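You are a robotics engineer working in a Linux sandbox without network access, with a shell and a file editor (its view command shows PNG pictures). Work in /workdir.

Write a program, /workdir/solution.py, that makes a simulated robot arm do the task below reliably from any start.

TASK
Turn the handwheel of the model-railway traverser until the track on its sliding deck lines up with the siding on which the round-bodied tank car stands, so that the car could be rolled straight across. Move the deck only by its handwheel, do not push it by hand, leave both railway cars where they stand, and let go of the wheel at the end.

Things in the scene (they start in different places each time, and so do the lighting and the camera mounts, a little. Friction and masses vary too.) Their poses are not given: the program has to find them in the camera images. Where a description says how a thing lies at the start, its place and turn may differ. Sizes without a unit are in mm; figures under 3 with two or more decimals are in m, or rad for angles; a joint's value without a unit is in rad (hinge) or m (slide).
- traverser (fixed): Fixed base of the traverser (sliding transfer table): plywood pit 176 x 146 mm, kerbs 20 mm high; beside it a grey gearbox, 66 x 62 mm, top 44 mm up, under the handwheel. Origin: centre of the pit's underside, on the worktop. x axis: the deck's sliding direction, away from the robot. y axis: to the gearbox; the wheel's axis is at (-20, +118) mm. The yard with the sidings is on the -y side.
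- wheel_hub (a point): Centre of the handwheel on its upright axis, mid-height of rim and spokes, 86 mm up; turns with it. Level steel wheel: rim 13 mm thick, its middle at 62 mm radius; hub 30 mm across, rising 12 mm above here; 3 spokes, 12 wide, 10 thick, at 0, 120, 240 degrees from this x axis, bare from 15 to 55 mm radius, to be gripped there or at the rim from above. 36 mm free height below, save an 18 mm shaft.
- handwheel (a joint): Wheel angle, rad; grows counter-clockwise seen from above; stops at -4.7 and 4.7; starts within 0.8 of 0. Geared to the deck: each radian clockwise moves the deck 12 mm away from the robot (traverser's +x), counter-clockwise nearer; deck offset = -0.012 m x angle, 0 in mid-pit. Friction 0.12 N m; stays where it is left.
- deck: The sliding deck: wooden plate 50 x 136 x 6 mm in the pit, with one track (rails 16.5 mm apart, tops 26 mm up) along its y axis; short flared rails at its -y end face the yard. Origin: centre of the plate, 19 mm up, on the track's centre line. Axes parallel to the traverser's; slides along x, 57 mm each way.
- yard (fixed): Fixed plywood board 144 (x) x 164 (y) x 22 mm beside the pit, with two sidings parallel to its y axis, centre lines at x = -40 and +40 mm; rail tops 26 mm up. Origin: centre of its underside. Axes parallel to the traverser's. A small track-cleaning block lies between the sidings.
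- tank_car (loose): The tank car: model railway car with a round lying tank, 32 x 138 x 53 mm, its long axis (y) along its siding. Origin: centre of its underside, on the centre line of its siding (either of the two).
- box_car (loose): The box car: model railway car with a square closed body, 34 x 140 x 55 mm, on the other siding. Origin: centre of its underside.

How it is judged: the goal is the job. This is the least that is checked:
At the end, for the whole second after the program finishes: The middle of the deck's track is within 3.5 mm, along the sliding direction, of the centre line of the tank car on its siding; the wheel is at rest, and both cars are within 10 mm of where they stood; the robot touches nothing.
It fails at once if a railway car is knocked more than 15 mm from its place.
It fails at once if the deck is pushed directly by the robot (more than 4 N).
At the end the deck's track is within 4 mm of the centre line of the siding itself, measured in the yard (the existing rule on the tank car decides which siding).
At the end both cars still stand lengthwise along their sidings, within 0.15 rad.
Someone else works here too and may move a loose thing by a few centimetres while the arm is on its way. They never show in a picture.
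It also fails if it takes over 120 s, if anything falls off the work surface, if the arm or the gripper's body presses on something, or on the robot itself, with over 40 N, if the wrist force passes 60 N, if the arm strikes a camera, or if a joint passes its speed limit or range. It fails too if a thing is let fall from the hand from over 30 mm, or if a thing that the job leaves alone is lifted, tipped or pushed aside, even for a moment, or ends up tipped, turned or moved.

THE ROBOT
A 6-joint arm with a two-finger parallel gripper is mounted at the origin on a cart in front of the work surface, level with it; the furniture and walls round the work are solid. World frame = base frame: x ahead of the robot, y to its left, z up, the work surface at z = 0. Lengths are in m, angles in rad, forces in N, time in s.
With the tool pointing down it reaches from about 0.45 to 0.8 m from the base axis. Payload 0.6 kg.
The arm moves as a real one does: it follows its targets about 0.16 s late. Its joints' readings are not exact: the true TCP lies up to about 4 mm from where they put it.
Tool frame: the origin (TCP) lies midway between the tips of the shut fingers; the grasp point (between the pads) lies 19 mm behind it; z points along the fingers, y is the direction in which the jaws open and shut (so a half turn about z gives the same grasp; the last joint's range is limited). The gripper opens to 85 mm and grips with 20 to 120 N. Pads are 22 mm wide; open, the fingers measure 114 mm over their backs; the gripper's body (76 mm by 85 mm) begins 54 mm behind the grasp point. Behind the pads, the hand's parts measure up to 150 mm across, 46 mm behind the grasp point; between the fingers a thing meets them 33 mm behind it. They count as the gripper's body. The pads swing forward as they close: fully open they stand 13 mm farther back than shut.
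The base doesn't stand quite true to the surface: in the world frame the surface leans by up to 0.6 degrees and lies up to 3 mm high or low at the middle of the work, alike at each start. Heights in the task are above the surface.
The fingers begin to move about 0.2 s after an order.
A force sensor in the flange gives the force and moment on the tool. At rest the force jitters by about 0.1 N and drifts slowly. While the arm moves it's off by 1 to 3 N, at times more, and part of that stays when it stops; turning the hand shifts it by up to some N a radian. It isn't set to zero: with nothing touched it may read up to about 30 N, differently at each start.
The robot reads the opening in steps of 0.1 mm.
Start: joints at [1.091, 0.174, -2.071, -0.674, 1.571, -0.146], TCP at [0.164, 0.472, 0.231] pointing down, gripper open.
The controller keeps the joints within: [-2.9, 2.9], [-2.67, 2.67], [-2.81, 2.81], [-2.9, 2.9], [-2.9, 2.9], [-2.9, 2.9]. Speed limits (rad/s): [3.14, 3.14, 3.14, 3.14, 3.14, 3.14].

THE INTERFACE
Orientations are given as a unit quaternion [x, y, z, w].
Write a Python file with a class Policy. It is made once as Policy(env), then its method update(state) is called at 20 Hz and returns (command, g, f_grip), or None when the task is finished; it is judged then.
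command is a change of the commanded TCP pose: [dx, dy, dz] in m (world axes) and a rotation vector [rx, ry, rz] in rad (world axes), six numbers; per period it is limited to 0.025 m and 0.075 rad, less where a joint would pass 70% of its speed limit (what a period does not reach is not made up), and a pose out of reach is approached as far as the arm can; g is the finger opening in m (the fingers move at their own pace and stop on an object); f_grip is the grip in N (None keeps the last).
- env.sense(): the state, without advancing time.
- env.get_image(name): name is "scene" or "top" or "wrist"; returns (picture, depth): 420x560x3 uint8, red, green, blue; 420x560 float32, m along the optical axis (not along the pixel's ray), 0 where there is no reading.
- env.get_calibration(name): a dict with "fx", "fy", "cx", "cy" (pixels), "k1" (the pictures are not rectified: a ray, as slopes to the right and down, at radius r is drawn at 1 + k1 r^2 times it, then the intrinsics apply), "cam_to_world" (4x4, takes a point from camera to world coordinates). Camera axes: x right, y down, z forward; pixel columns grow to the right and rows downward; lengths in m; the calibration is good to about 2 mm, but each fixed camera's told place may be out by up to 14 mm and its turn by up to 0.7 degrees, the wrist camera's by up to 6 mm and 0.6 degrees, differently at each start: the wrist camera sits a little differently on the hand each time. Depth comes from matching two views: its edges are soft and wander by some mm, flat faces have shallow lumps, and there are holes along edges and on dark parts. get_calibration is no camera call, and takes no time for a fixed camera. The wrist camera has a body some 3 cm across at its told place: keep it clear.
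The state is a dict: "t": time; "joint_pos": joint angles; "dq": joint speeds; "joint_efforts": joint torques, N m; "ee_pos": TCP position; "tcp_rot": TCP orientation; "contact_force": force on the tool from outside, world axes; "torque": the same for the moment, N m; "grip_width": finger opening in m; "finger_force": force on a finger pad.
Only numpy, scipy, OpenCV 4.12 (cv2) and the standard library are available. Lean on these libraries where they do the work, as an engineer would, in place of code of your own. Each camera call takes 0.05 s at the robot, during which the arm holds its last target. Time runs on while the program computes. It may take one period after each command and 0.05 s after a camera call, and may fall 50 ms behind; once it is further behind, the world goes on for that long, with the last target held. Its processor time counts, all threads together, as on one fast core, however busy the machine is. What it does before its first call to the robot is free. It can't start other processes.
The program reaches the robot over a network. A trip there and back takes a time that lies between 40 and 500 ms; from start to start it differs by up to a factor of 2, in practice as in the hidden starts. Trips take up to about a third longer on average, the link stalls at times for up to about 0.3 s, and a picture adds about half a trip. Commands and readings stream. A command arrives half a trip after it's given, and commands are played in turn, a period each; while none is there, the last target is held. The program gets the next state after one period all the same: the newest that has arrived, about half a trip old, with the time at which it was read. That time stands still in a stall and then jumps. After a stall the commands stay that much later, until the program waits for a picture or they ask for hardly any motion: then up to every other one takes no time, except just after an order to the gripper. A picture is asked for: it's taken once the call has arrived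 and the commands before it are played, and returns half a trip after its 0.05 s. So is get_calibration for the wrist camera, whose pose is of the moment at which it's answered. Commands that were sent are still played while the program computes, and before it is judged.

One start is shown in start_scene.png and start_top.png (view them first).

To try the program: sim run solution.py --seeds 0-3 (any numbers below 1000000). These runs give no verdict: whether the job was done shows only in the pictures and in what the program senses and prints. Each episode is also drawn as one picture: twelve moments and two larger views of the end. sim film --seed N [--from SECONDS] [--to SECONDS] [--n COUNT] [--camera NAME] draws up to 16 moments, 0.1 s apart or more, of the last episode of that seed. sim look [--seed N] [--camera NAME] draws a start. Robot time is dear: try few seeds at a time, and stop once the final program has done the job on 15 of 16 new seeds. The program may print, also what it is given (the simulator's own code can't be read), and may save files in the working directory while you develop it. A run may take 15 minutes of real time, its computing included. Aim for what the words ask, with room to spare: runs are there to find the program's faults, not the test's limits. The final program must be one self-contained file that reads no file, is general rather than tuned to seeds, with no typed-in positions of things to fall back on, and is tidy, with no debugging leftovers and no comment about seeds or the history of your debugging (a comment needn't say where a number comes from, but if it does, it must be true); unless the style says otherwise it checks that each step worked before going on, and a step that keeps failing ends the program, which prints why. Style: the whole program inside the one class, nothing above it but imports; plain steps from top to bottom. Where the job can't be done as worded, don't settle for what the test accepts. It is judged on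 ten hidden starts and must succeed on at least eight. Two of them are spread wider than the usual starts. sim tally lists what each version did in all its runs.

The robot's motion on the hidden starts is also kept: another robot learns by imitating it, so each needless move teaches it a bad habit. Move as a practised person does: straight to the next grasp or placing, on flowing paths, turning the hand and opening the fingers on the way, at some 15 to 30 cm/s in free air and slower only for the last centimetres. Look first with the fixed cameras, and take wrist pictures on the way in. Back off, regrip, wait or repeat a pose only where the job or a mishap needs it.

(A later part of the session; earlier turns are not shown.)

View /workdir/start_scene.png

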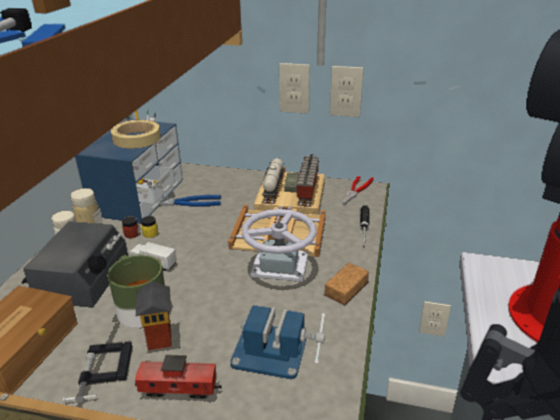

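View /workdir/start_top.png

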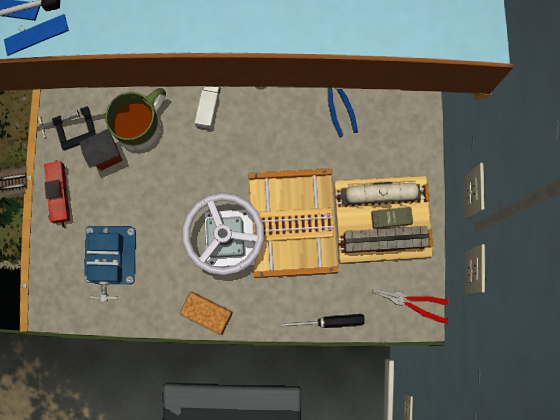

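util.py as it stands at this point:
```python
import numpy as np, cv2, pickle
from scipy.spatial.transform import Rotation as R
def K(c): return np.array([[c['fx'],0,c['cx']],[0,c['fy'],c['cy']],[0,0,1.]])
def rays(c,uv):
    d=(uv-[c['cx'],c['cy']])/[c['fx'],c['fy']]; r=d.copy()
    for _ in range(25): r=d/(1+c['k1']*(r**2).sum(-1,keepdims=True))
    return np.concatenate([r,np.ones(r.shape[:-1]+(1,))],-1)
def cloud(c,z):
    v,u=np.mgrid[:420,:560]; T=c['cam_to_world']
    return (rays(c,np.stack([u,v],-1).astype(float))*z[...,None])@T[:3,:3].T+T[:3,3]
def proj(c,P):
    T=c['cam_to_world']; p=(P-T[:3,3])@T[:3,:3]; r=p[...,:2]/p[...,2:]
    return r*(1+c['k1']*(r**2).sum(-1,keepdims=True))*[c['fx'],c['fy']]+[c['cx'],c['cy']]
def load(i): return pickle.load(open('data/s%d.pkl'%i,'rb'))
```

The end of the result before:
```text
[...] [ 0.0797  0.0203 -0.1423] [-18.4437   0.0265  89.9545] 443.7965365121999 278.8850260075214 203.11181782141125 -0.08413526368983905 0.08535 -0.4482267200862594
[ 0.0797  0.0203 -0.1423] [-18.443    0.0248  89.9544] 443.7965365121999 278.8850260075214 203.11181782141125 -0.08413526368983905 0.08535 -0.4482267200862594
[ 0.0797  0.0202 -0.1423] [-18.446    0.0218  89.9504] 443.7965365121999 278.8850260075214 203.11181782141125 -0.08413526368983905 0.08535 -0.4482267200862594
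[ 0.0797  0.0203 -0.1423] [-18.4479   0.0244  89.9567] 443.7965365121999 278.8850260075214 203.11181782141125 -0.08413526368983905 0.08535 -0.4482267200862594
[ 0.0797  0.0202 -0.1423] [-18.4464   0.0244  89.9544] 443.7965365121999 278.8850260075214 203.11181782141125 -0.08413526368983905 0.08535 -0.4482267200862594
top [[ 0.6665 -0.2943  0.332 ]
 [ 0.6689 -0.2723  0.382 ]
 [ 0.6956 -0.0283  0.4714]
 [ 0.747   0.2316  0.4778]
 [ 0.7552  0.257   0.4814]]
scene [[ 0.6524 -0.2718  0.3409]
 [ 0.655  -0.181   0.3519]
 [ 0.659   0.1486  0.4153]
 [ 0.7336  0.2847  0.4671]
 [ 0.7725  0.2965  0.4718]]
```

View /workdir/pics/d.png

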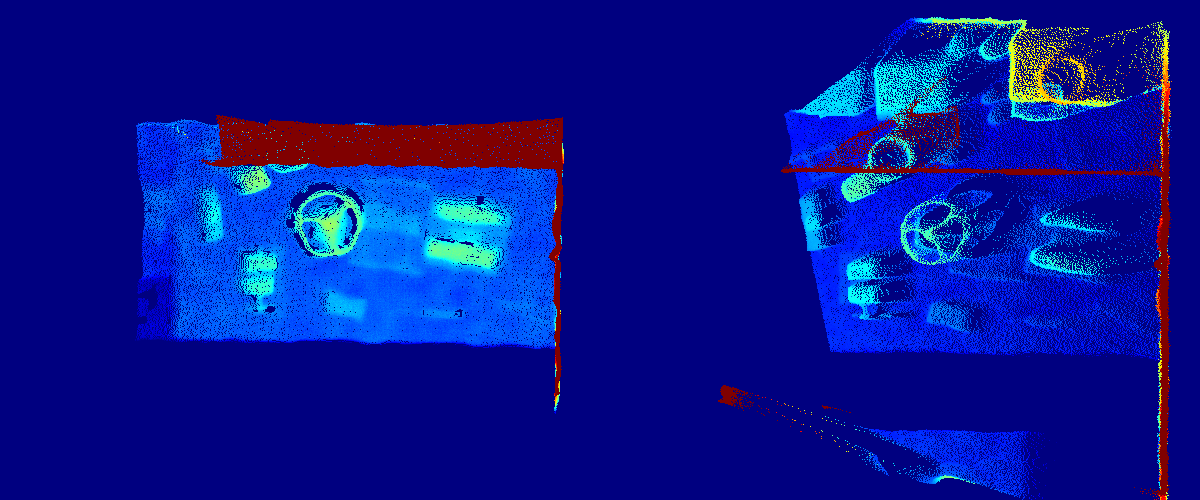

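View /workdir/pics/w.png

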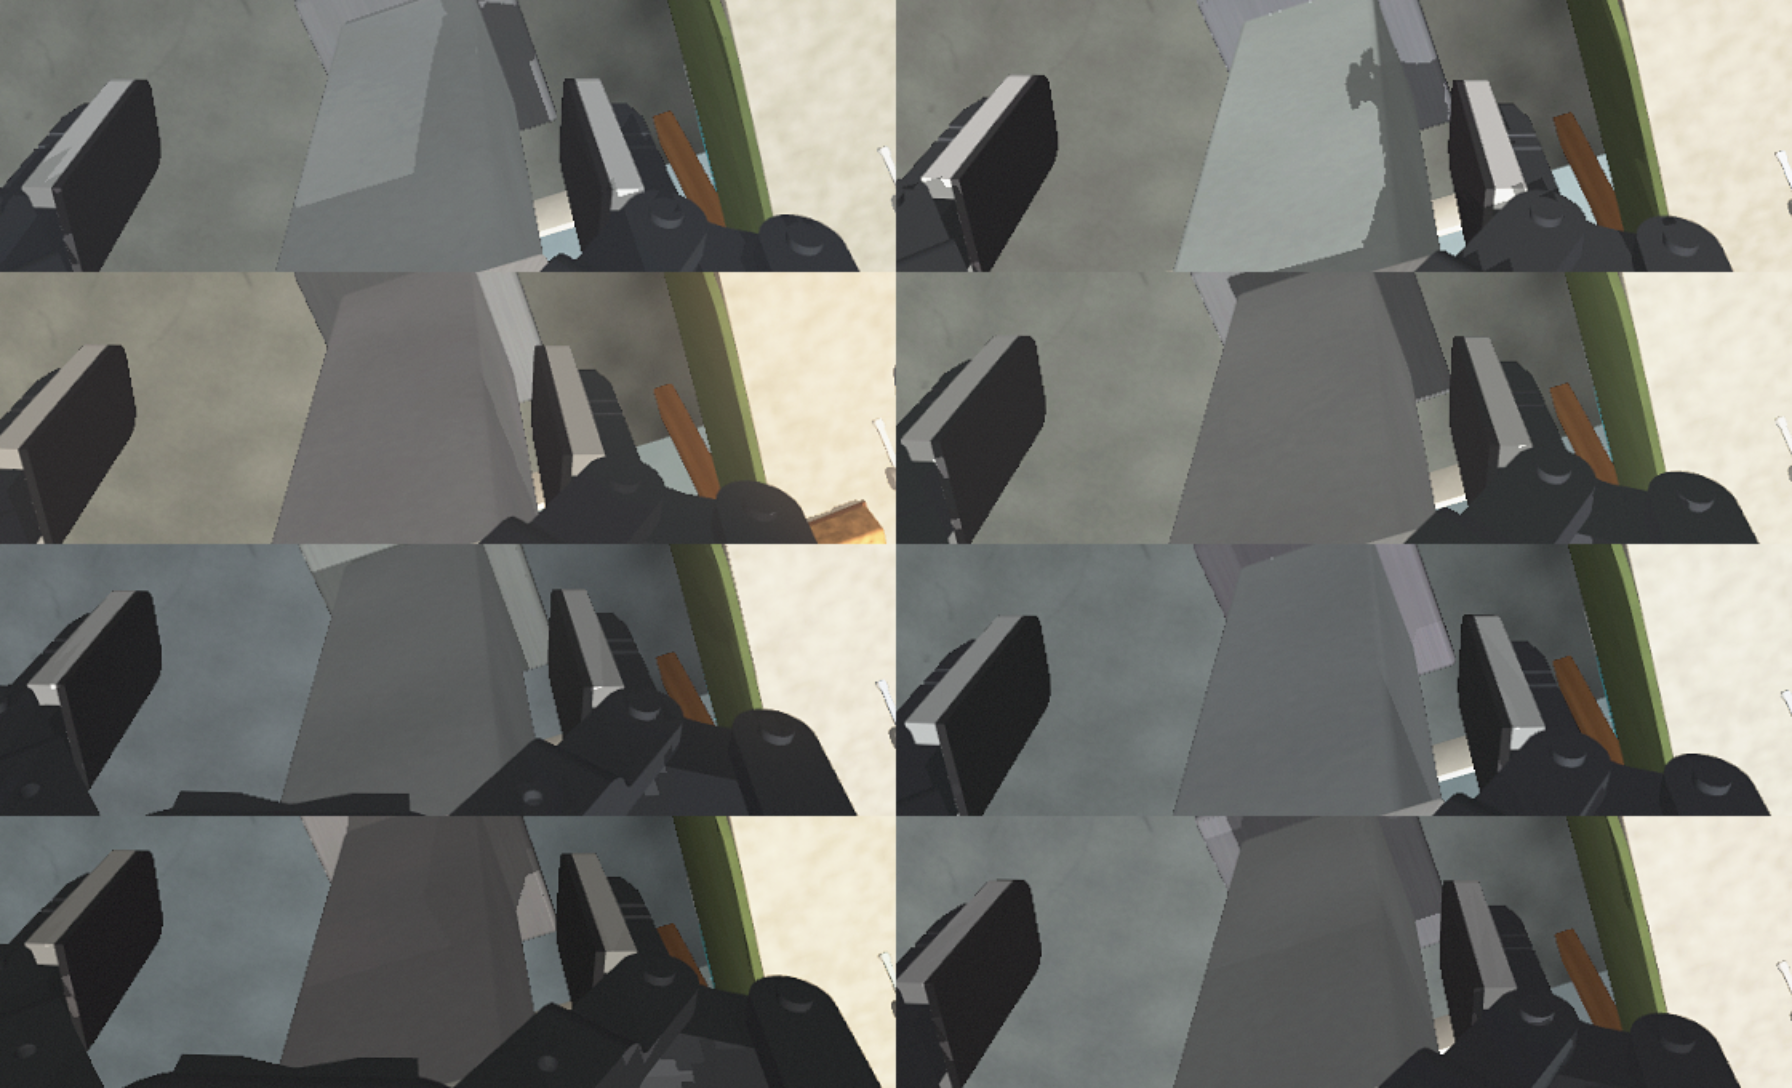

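```bash
cd /workdir; cat > t1.py <<'E'
from util import *
o=[]
for i in (0,1,2,4,6,7):
  d=load(i); c=d['top_cal']; im,z=d['top']; P=cloud(c,z)
  m=(z>0)&(abs(P[...,2])<.04)&(P[...,0]>.35); Q=P[m]; A=np.c_[Q[:,:2],np.ones(len(Q))]
  co=np.array([0,0,np.median(Q[:,2])])
  for tol in (.012,.008,.005,.004):
    k=abs(A@co-Q[:,2])<tol; co=np.linalg.lstsq(A[k],Q[k,2],rcond=None)[0]
  print(i,co,co@[.55,0,1],k.mean())
  X,Y=np.meshgrid(.68-np.arange(560)*.0005,.17-np.arange(1100)*.0005,indexing='ij')
  uv=proj(c,np.stack([X,Y,co[0]*X+co[1]*Y+co[2]+.026],-1)).astype(np.float32)
  a=cv2.remap(im,uv,None,cv2.INTER_CUBIC)[:,:,::-1]
  H=P[...,2]-P[...,:2]@co[:2]-co[2]; H[z==0]=-1
  h=cv2.remap(H.astype(np.float32),uv,None,cv2.INTER_NEAREST)
  o.append(np.hstack([a,cv2.applyColorMap(np.uint8(np.clip((h+.01)/.11,0,1)*255),cv2.COLORMAP_JET)]))
cv2.imwrite('pics/d.png',np.vstack(o[:3]));cv2.imwrite('pics/e.png',np.vstack(o[3:]))
E
python3 t1.py
```

View /workdir/pics/d.png

View /workdir/pics/e.png

```text
0 [-0.01048444  0.00049381  0.01858677] 0.012820333160223622 0.49815654483832555
1 [-0.0055566   0.00372792  0.01805154] 0.014995410788989732 0.507286712465504
2 [-0.01251499  0.00881831  0.00645795] -0.0004252914601420238 0.4764947565673848
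4 [-0.01741944  0.00138112 -0.01284889] -0.02242958721121587 0.43903407211379425
6 [-0.00830915 -0.00066129  0.00036585] -0.0042041795026742605 0.45405900719489567
7 [ 0.00129009 -0.00107822 -0.00498872] -0.004279165587742295 0.47560282898034195
```

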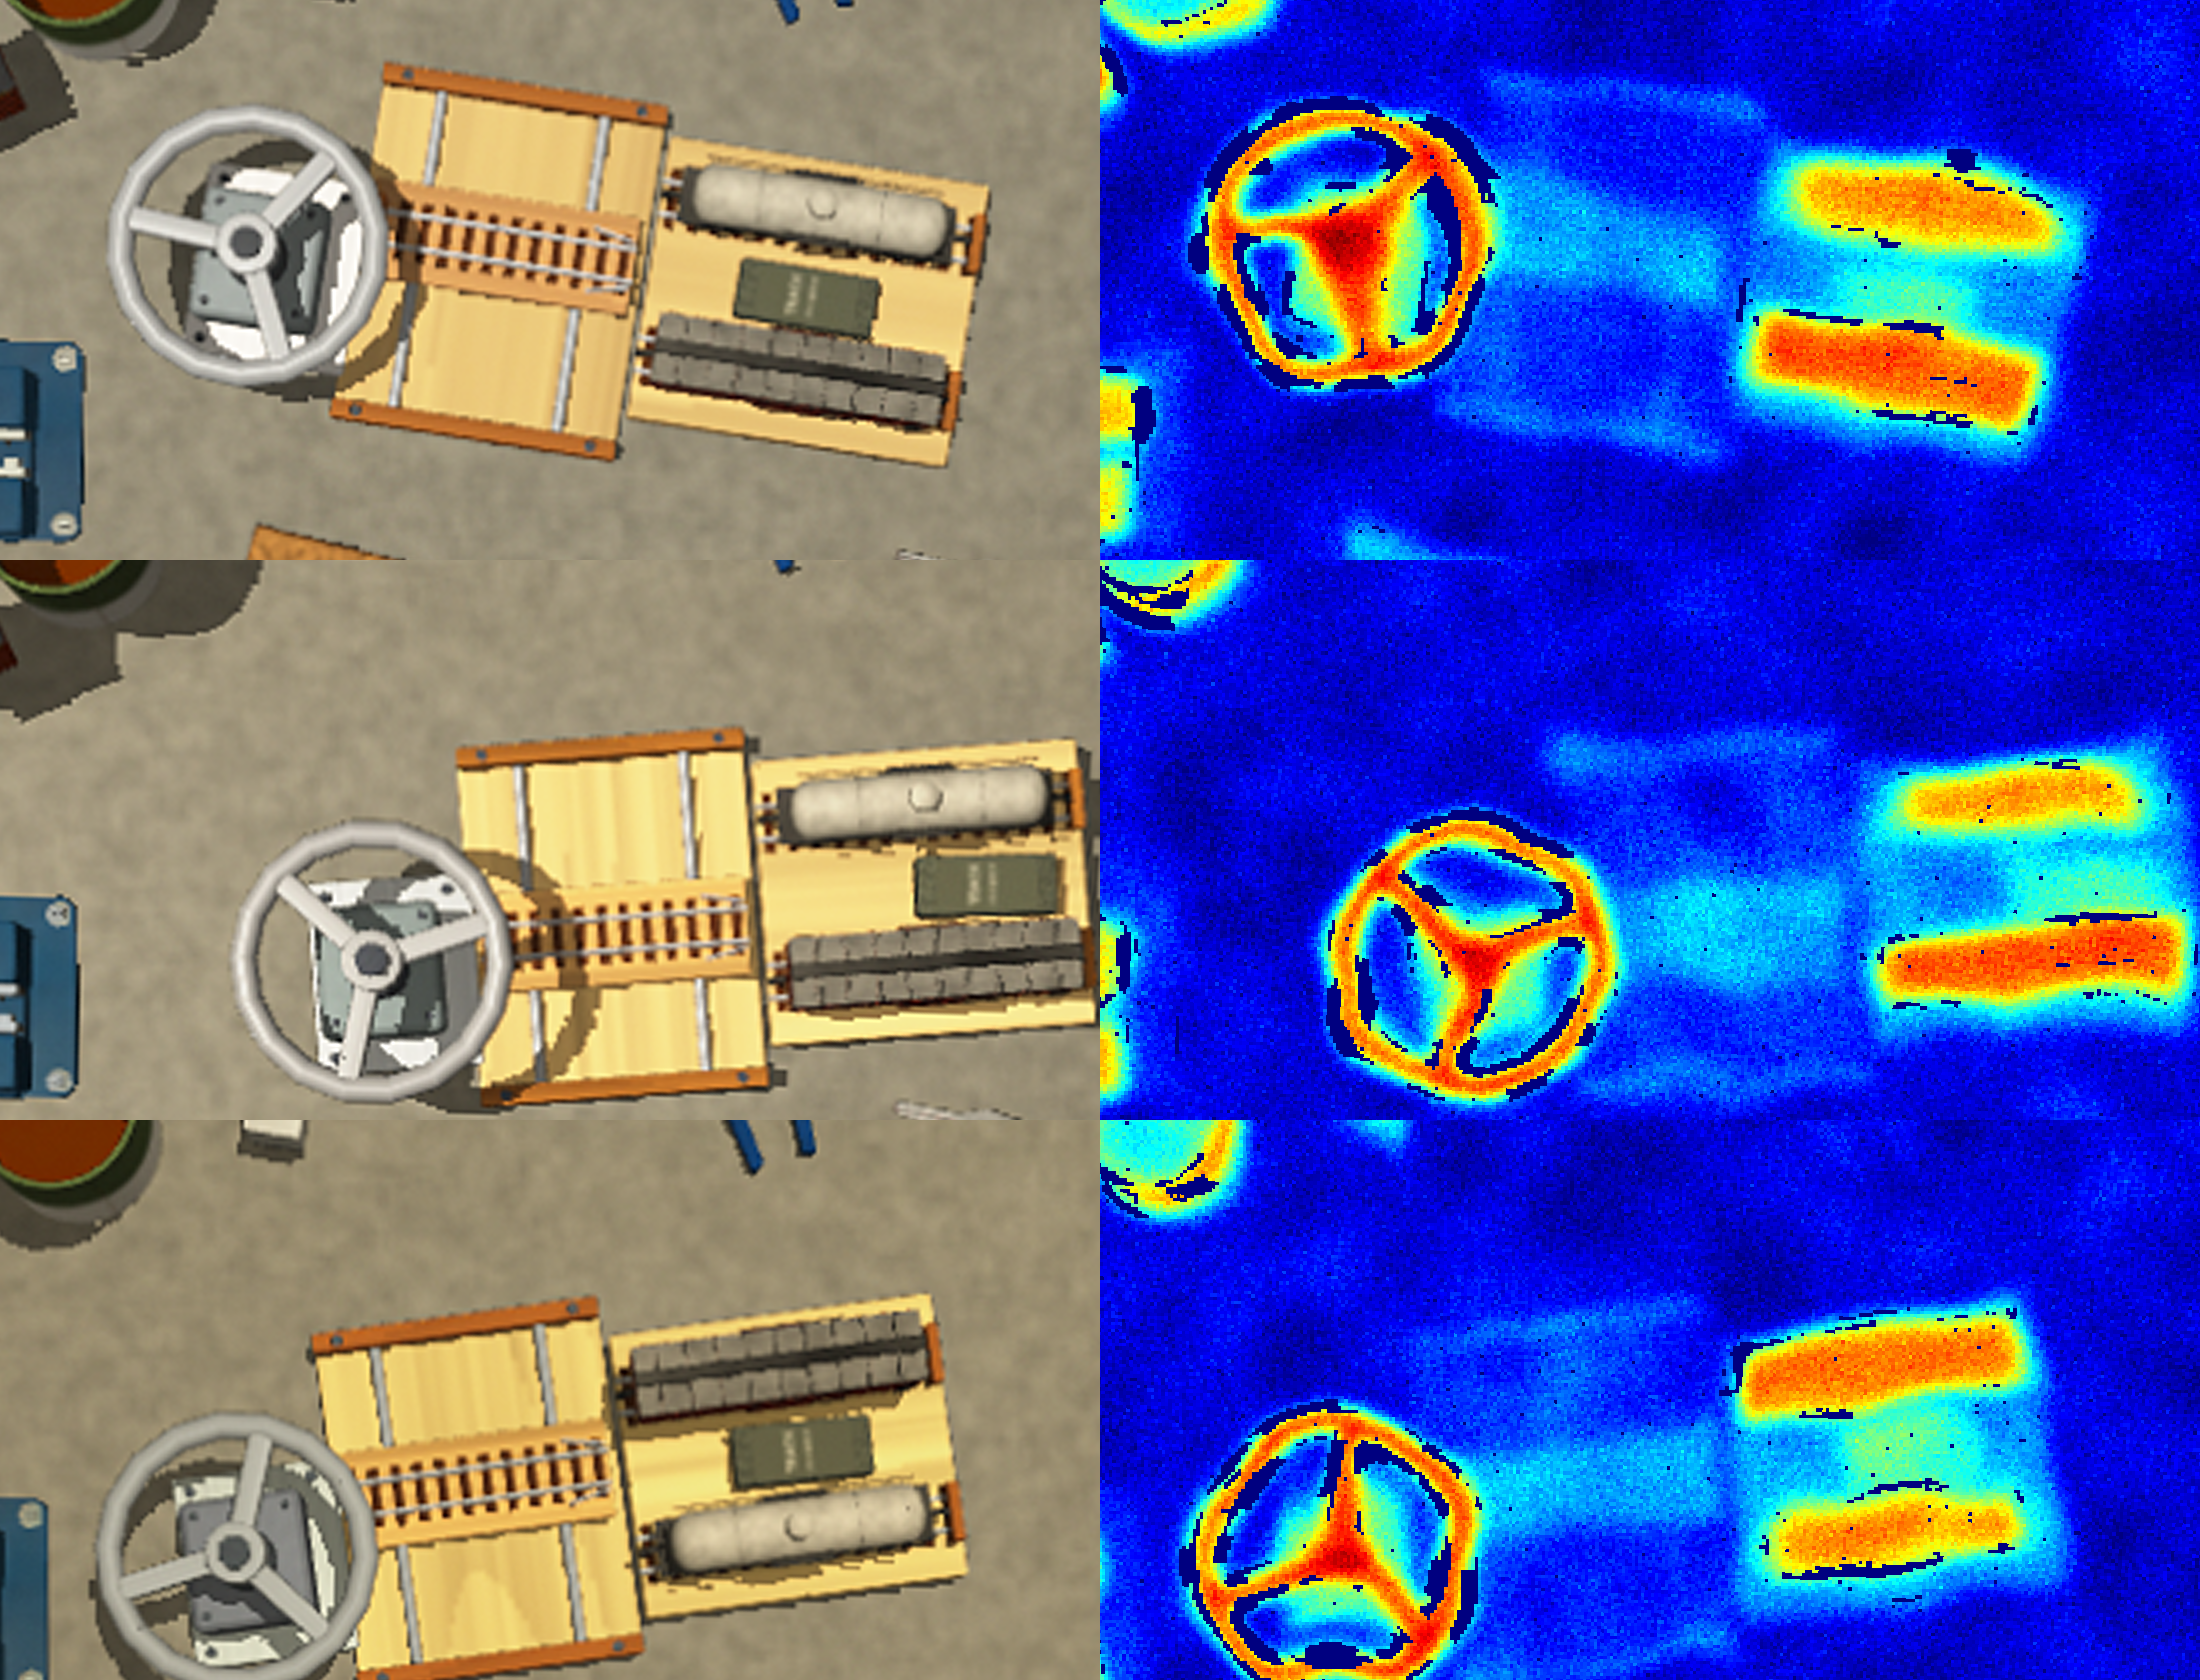

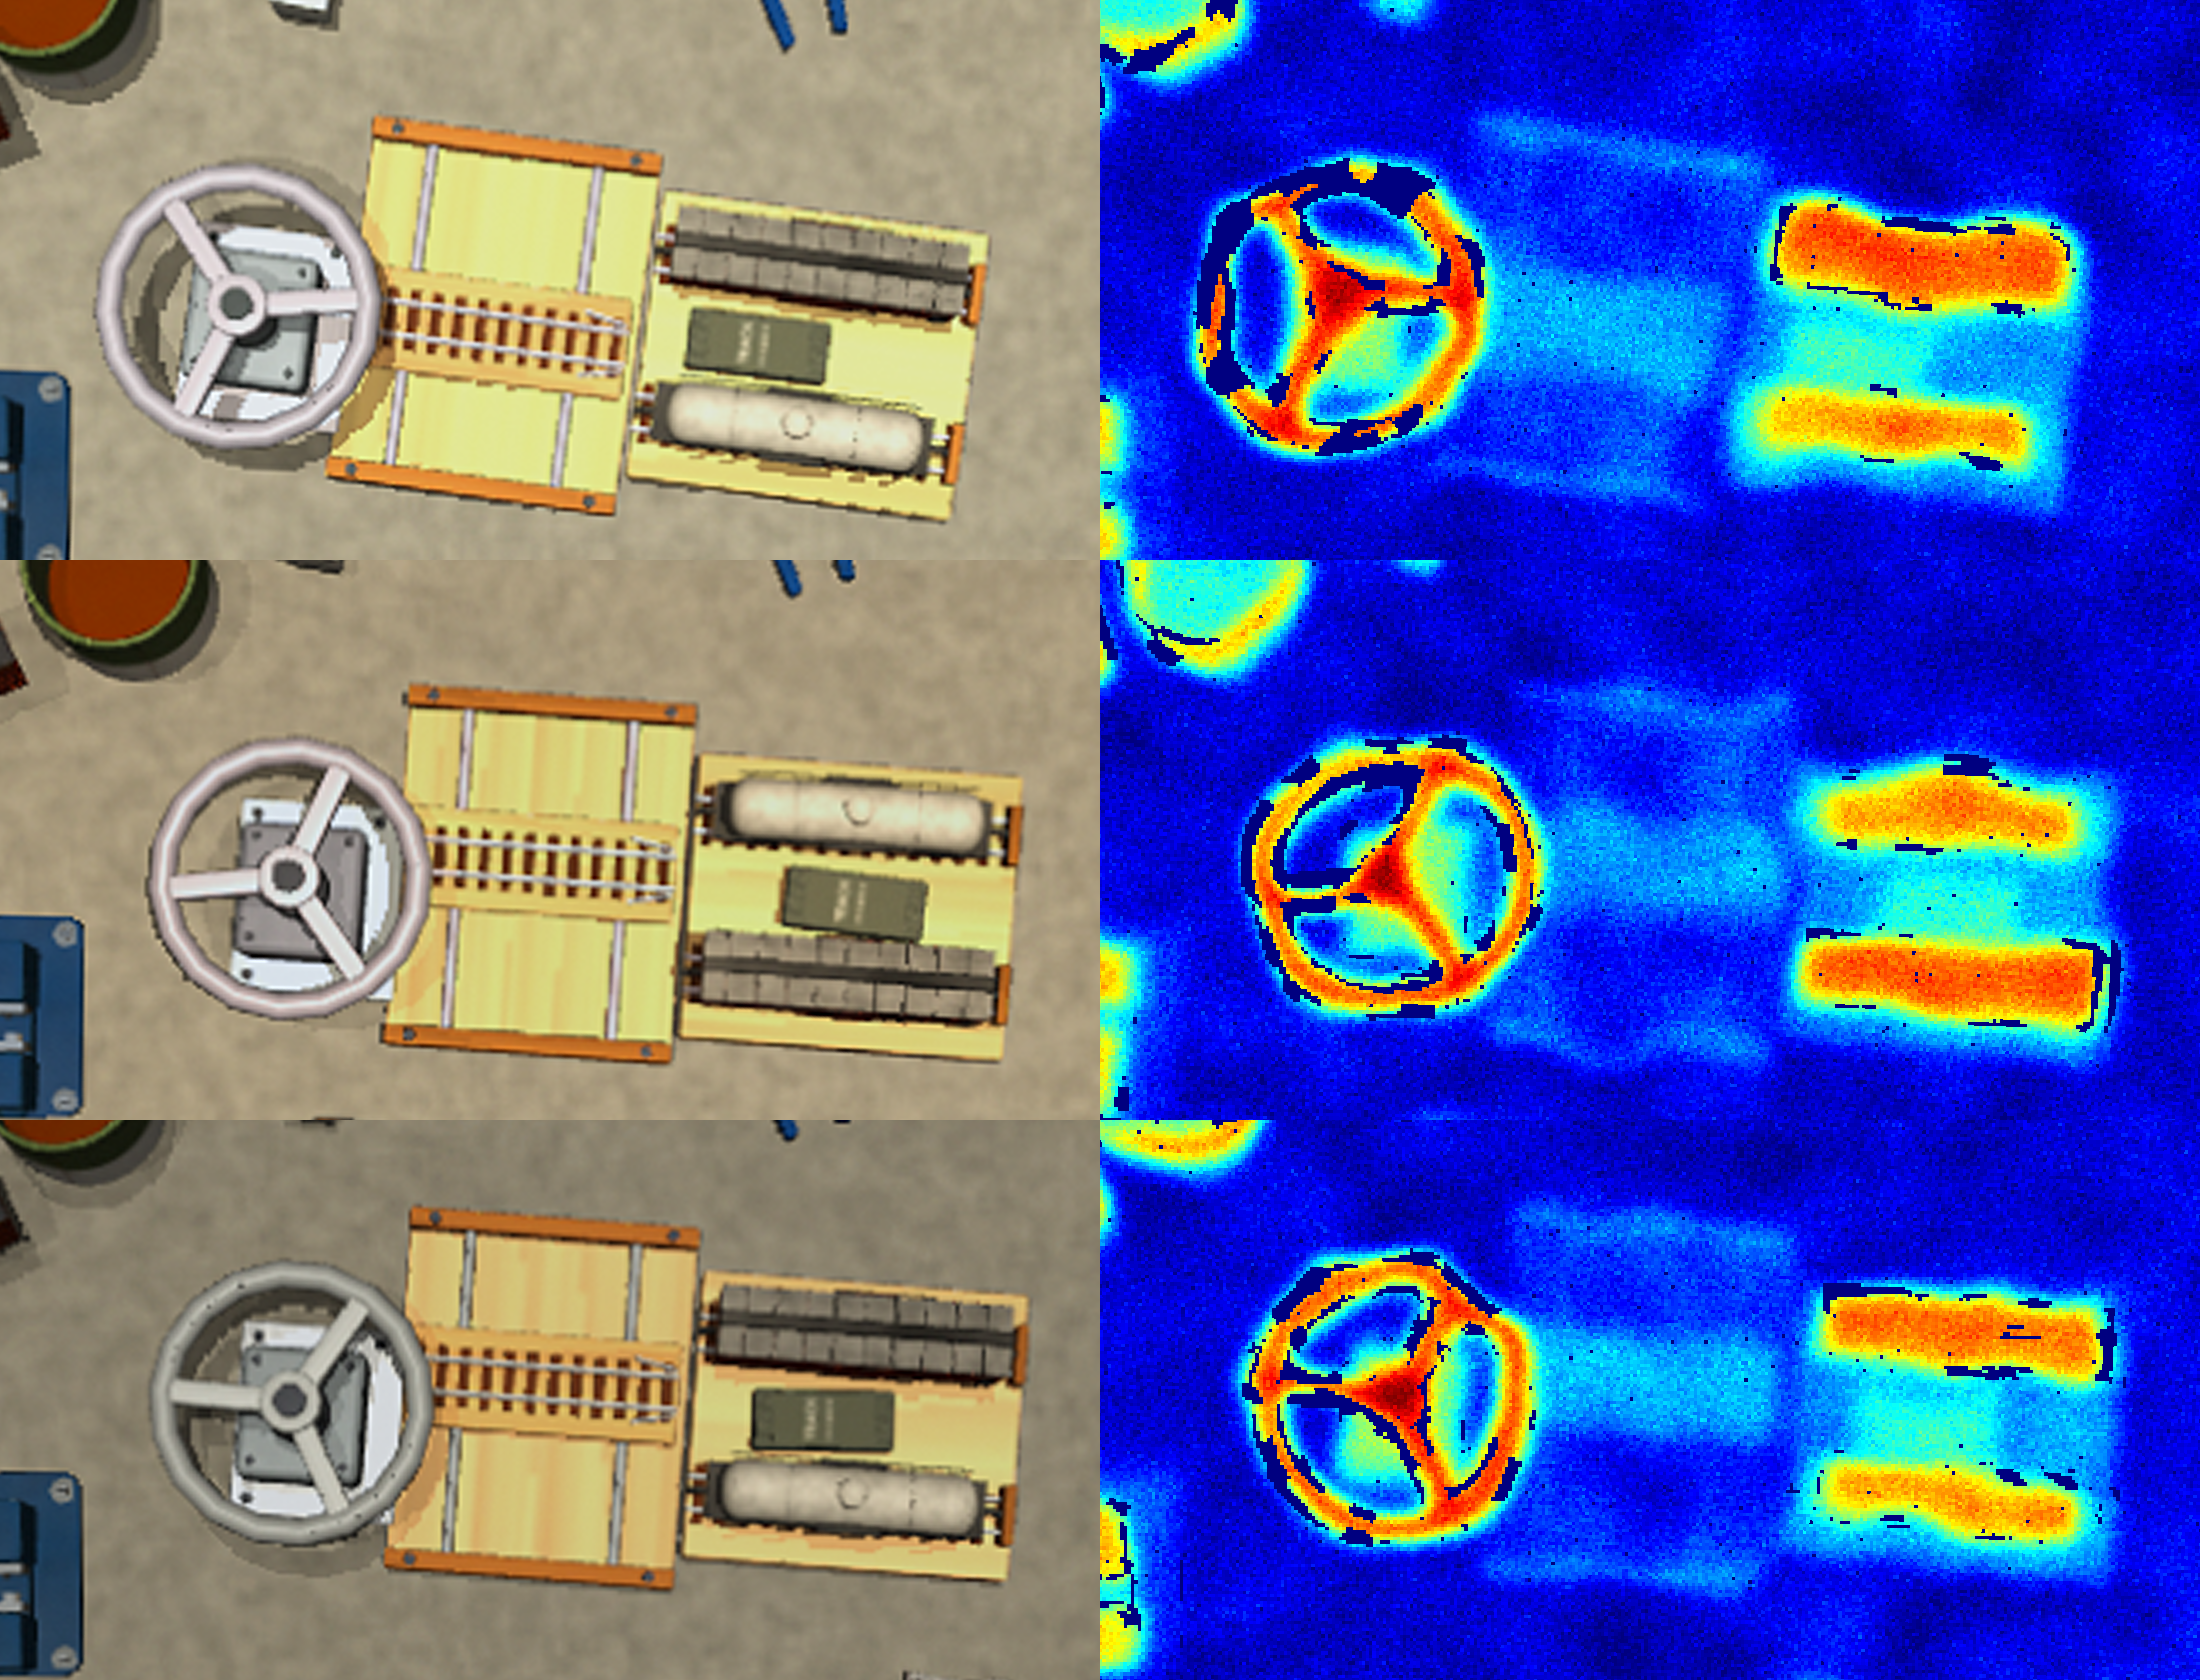

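```bash
cd /workdir; mkdir -p ex; cat > explore.py <<'E'
import numpy as np, cv2, pickle, os, sys
from scipy.spatial.transform import Rotation as R
sys.path.insert(0,'/workdir')
def rays(c,uv):
    d=(uv-[c['cx'],c['cy']])/[c['fx'],c['fy']]; r=d.copy()
    for _ in range(8): r=d/(1+c['k1']*(r**2).sum(-1,keepdims=True))
    return np.concatenate([r,np.ones(r.shape[:-1]+(1,))],-1)
def cloud(c,z):
    v,u=np.mgrid[:420,:560]; T=c['cam_to_world']
    return (rays(c,np.stack([u,v],-1).astype(float))*z[...,None])@T[:3,:3].T+T[:3,3]
def proj(c,P):
    T=c['cam_to_world']; p=(P-T[:3,3])@T[:3,:3]; r=p[...,:2]/p[...,2:]
    return r*(1+c['k1']*(r**2).sum(-1,keepdims=True))*[c['fx'],c['fy']]+[c['cx'],c['cy']]
def down(y): return R.from_euler('z',y)*R.from_euler('x',np.pi)
class Policy:
    def __init__(s, env):
        s.env=env; s.st=env.sense(); s.p=s.st['ee_pos'].copy(); s.r=R.from_quat(s.st['tcp_rot']); m=s.r.as_matrix(); s.yaw=np.arctan2(m[1,0],m[0,0]); s.g=.085; s.gen=s.run(); s.log=[]
    def update(s,st):
        s.st=st; s.log.append((st,s.p.copy(),s.yaw,s.g)); return next(s.gen,None)
    def go(s,p,y):
        r=down(y); c=np.r_[p-s.p,(r*s.r.inv()).as_rotvec()]; s.p=np.array(p); s.r=r; s.yaw=y; return c,s.g,20
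    def move(s,p,y):
        p0,y0=s.p,s.yaw; n=int(max(np.linalg.norm(p-p0)/.3,abs(y-y0)/1.35,.3)*1.5/.05)+1
        for i in range(1,n+1):
            u=i/n; u=u*u*(3-2*u); yield s.go(p0+(p-p0)*u,y0+(y-y0)*u)
        for i in range(8): yield s.go(p,y)
    def run(s):
        c=s.env.get_calibration('top'); im,z=s.env.get_image('top'); out={'top':(im,z),'top_cal':c,'views':[]}
        P=cloud(c,z); m=(z>0)&(abs(P[...,2])<.04)&(P[...,0]>.35); z0=np.percentile(P[m][:,2],35)
        X,Y=np.meshgrid(np.arange(.35,.75,.002),np.arange(-.3,.3,.002),indexing='ij')
        uv=proj(c,np.stack([X,Y,0*X+z0+.088],-1)).astype(np.float32)
        h=cv2.remap((P[...,2]-z0).astype(np.float32),uv,None,cv2.INTER_NEAREST); M=(abs(h-.085)<.025).astype(np.float32)
        r=np.hypot(*np.mgrid[-45:46,-45:46])*.002; k=((abs(r-.062)<.007)|(r<.015))*1.-((r>.075)&(r<.085))
        S=cv2.filter2D(M,-1,k); i=np.unravel_index(S.argmax(),S.shape); hub=np.array([X[i],Y[i]]); print(hub)
        for y,zz,g,rr in ((2.0,.15,.03,-.032),(2.0,.125,.03,-.032),(2.0,.125,.012,-.032),(2.,.15,.03,.032),(0.6,.14,.03,-.032),(-.8,.14,.03,-.032),(-2.1,.15,.03,-.032)):
            s.g=g
            yield from s.move(np.r_[hub+rr*np.array([np.cos(y),np.sin(y)]),zz],y)
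            v={'im':s.env.get_image('wrist'),'cal':s.env.get_calibration('wrist'),'st':s.env.sense()}
            if y in(-2.1,-.8) or rr>0: v['top']=s.env.get_image('top')
            out['views'].append(v); print(v['st']['t'],v['st']['joint_pos'].round(3),v['st']['ee_pos']-s.p,v['st']['contact_force'],v['st']['grip_width'])
        out['log']=s.log
        pickle.dump(out,open('ex/e%d.pkl'%len(os.listdir('ex')),'wb'))
E
sim run explore.py --seeds 4-4; python3 -c "
from util import *
d=pickle.load(open('ex/e0.pkl','rb'))
ims=[v['im'][0][:,:,::-1] for v in d['views']]+[v['top'][0][:,:,::-1] for v in d['views'] if 'top' in v]
z=d['views'][0]['im'][1]; c=cv2.applyColorMap(np.uint8(np.clip((z-.1)/.25,0,1)*255),cv2.COLORMAP_JET); c[z==0]=0; ims+=[c,c*0]
cv2.imwrite('pics/d.png',np.vstack([np.hstack(ims[i:i+3]) for i in (0,3,6,9)]))
"; ls pics
```

View /workdir/pics/d.png

```text
seed 4: ran (22.84 s)
  peaks (forces smoothed over 0.04 s; joint_speed as a share of its limit): {'wrist_N': 1.24, 'joint_speed': 0.44}
  printed:
    [0.52  0.044]
    5.0333 [-0.108  0.435 -2.071 -0.933  1.576 -2.109] [0.00062316 0.00107431 0.00113135] [-12.162981    -2.70697287  -4.20382304] 0.03
    6.9583 [-0.108  0.502 -2.093 -1.023  1.576 -2.109] [0.00063185 0.00106845 0.00113779] [-11.88213691  -3.01328738  -4.1319945 ] 0.03
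    8.8 [-0.108  0.502 -2.093 -1.023  1.576 -2.109] [0.00063142 0.00107216 0.00113941] [-11.37896279  -2.75271849  -4.33398913] 0.011999999999999999
    10.6083 [ 1.000e-03  3.940e-01 -2.148e+00 -9.700e-01  1.576e+00 -2.000e+00] [0.00062034 0.00107925 0.00110265] [-11.6988906   -2.77141293  -4.12873775] 0.03
    14.3 [-0.093  0.392 -2.226 -1.052  1.573 -0.694] [0.00060726 0.00105953 0.00112013] [-14.87031547   1.78088971  -4.5667757 ] 0.03
    17.3083 [-0.007  0.406 -2.196 -1.035  1.567  0.792] [0.0006097  0.00109259 0.00107196] [-11.73452281   4.89416242  -4.52312418] 0.03
    20.7417 [ 2.000e-03  4.500e-01 -2.041e+00 -9.170e-01  1.567e+00  2.102e+00] [0.00059935 0.00107155 0.00108776] [-7.85873613  2.95537419 -4.44623122] 0.03
seed 4 drawn, picture: /workdir/pics/film_9_4.png
1 run
d.png
e.png
film_9_4.png
look_1.png
look_2.png
look_3.png
look_4.png
look_5.png
look_6.png
look_7.png
look_8.png
look_9.png
m.png
w.png
```

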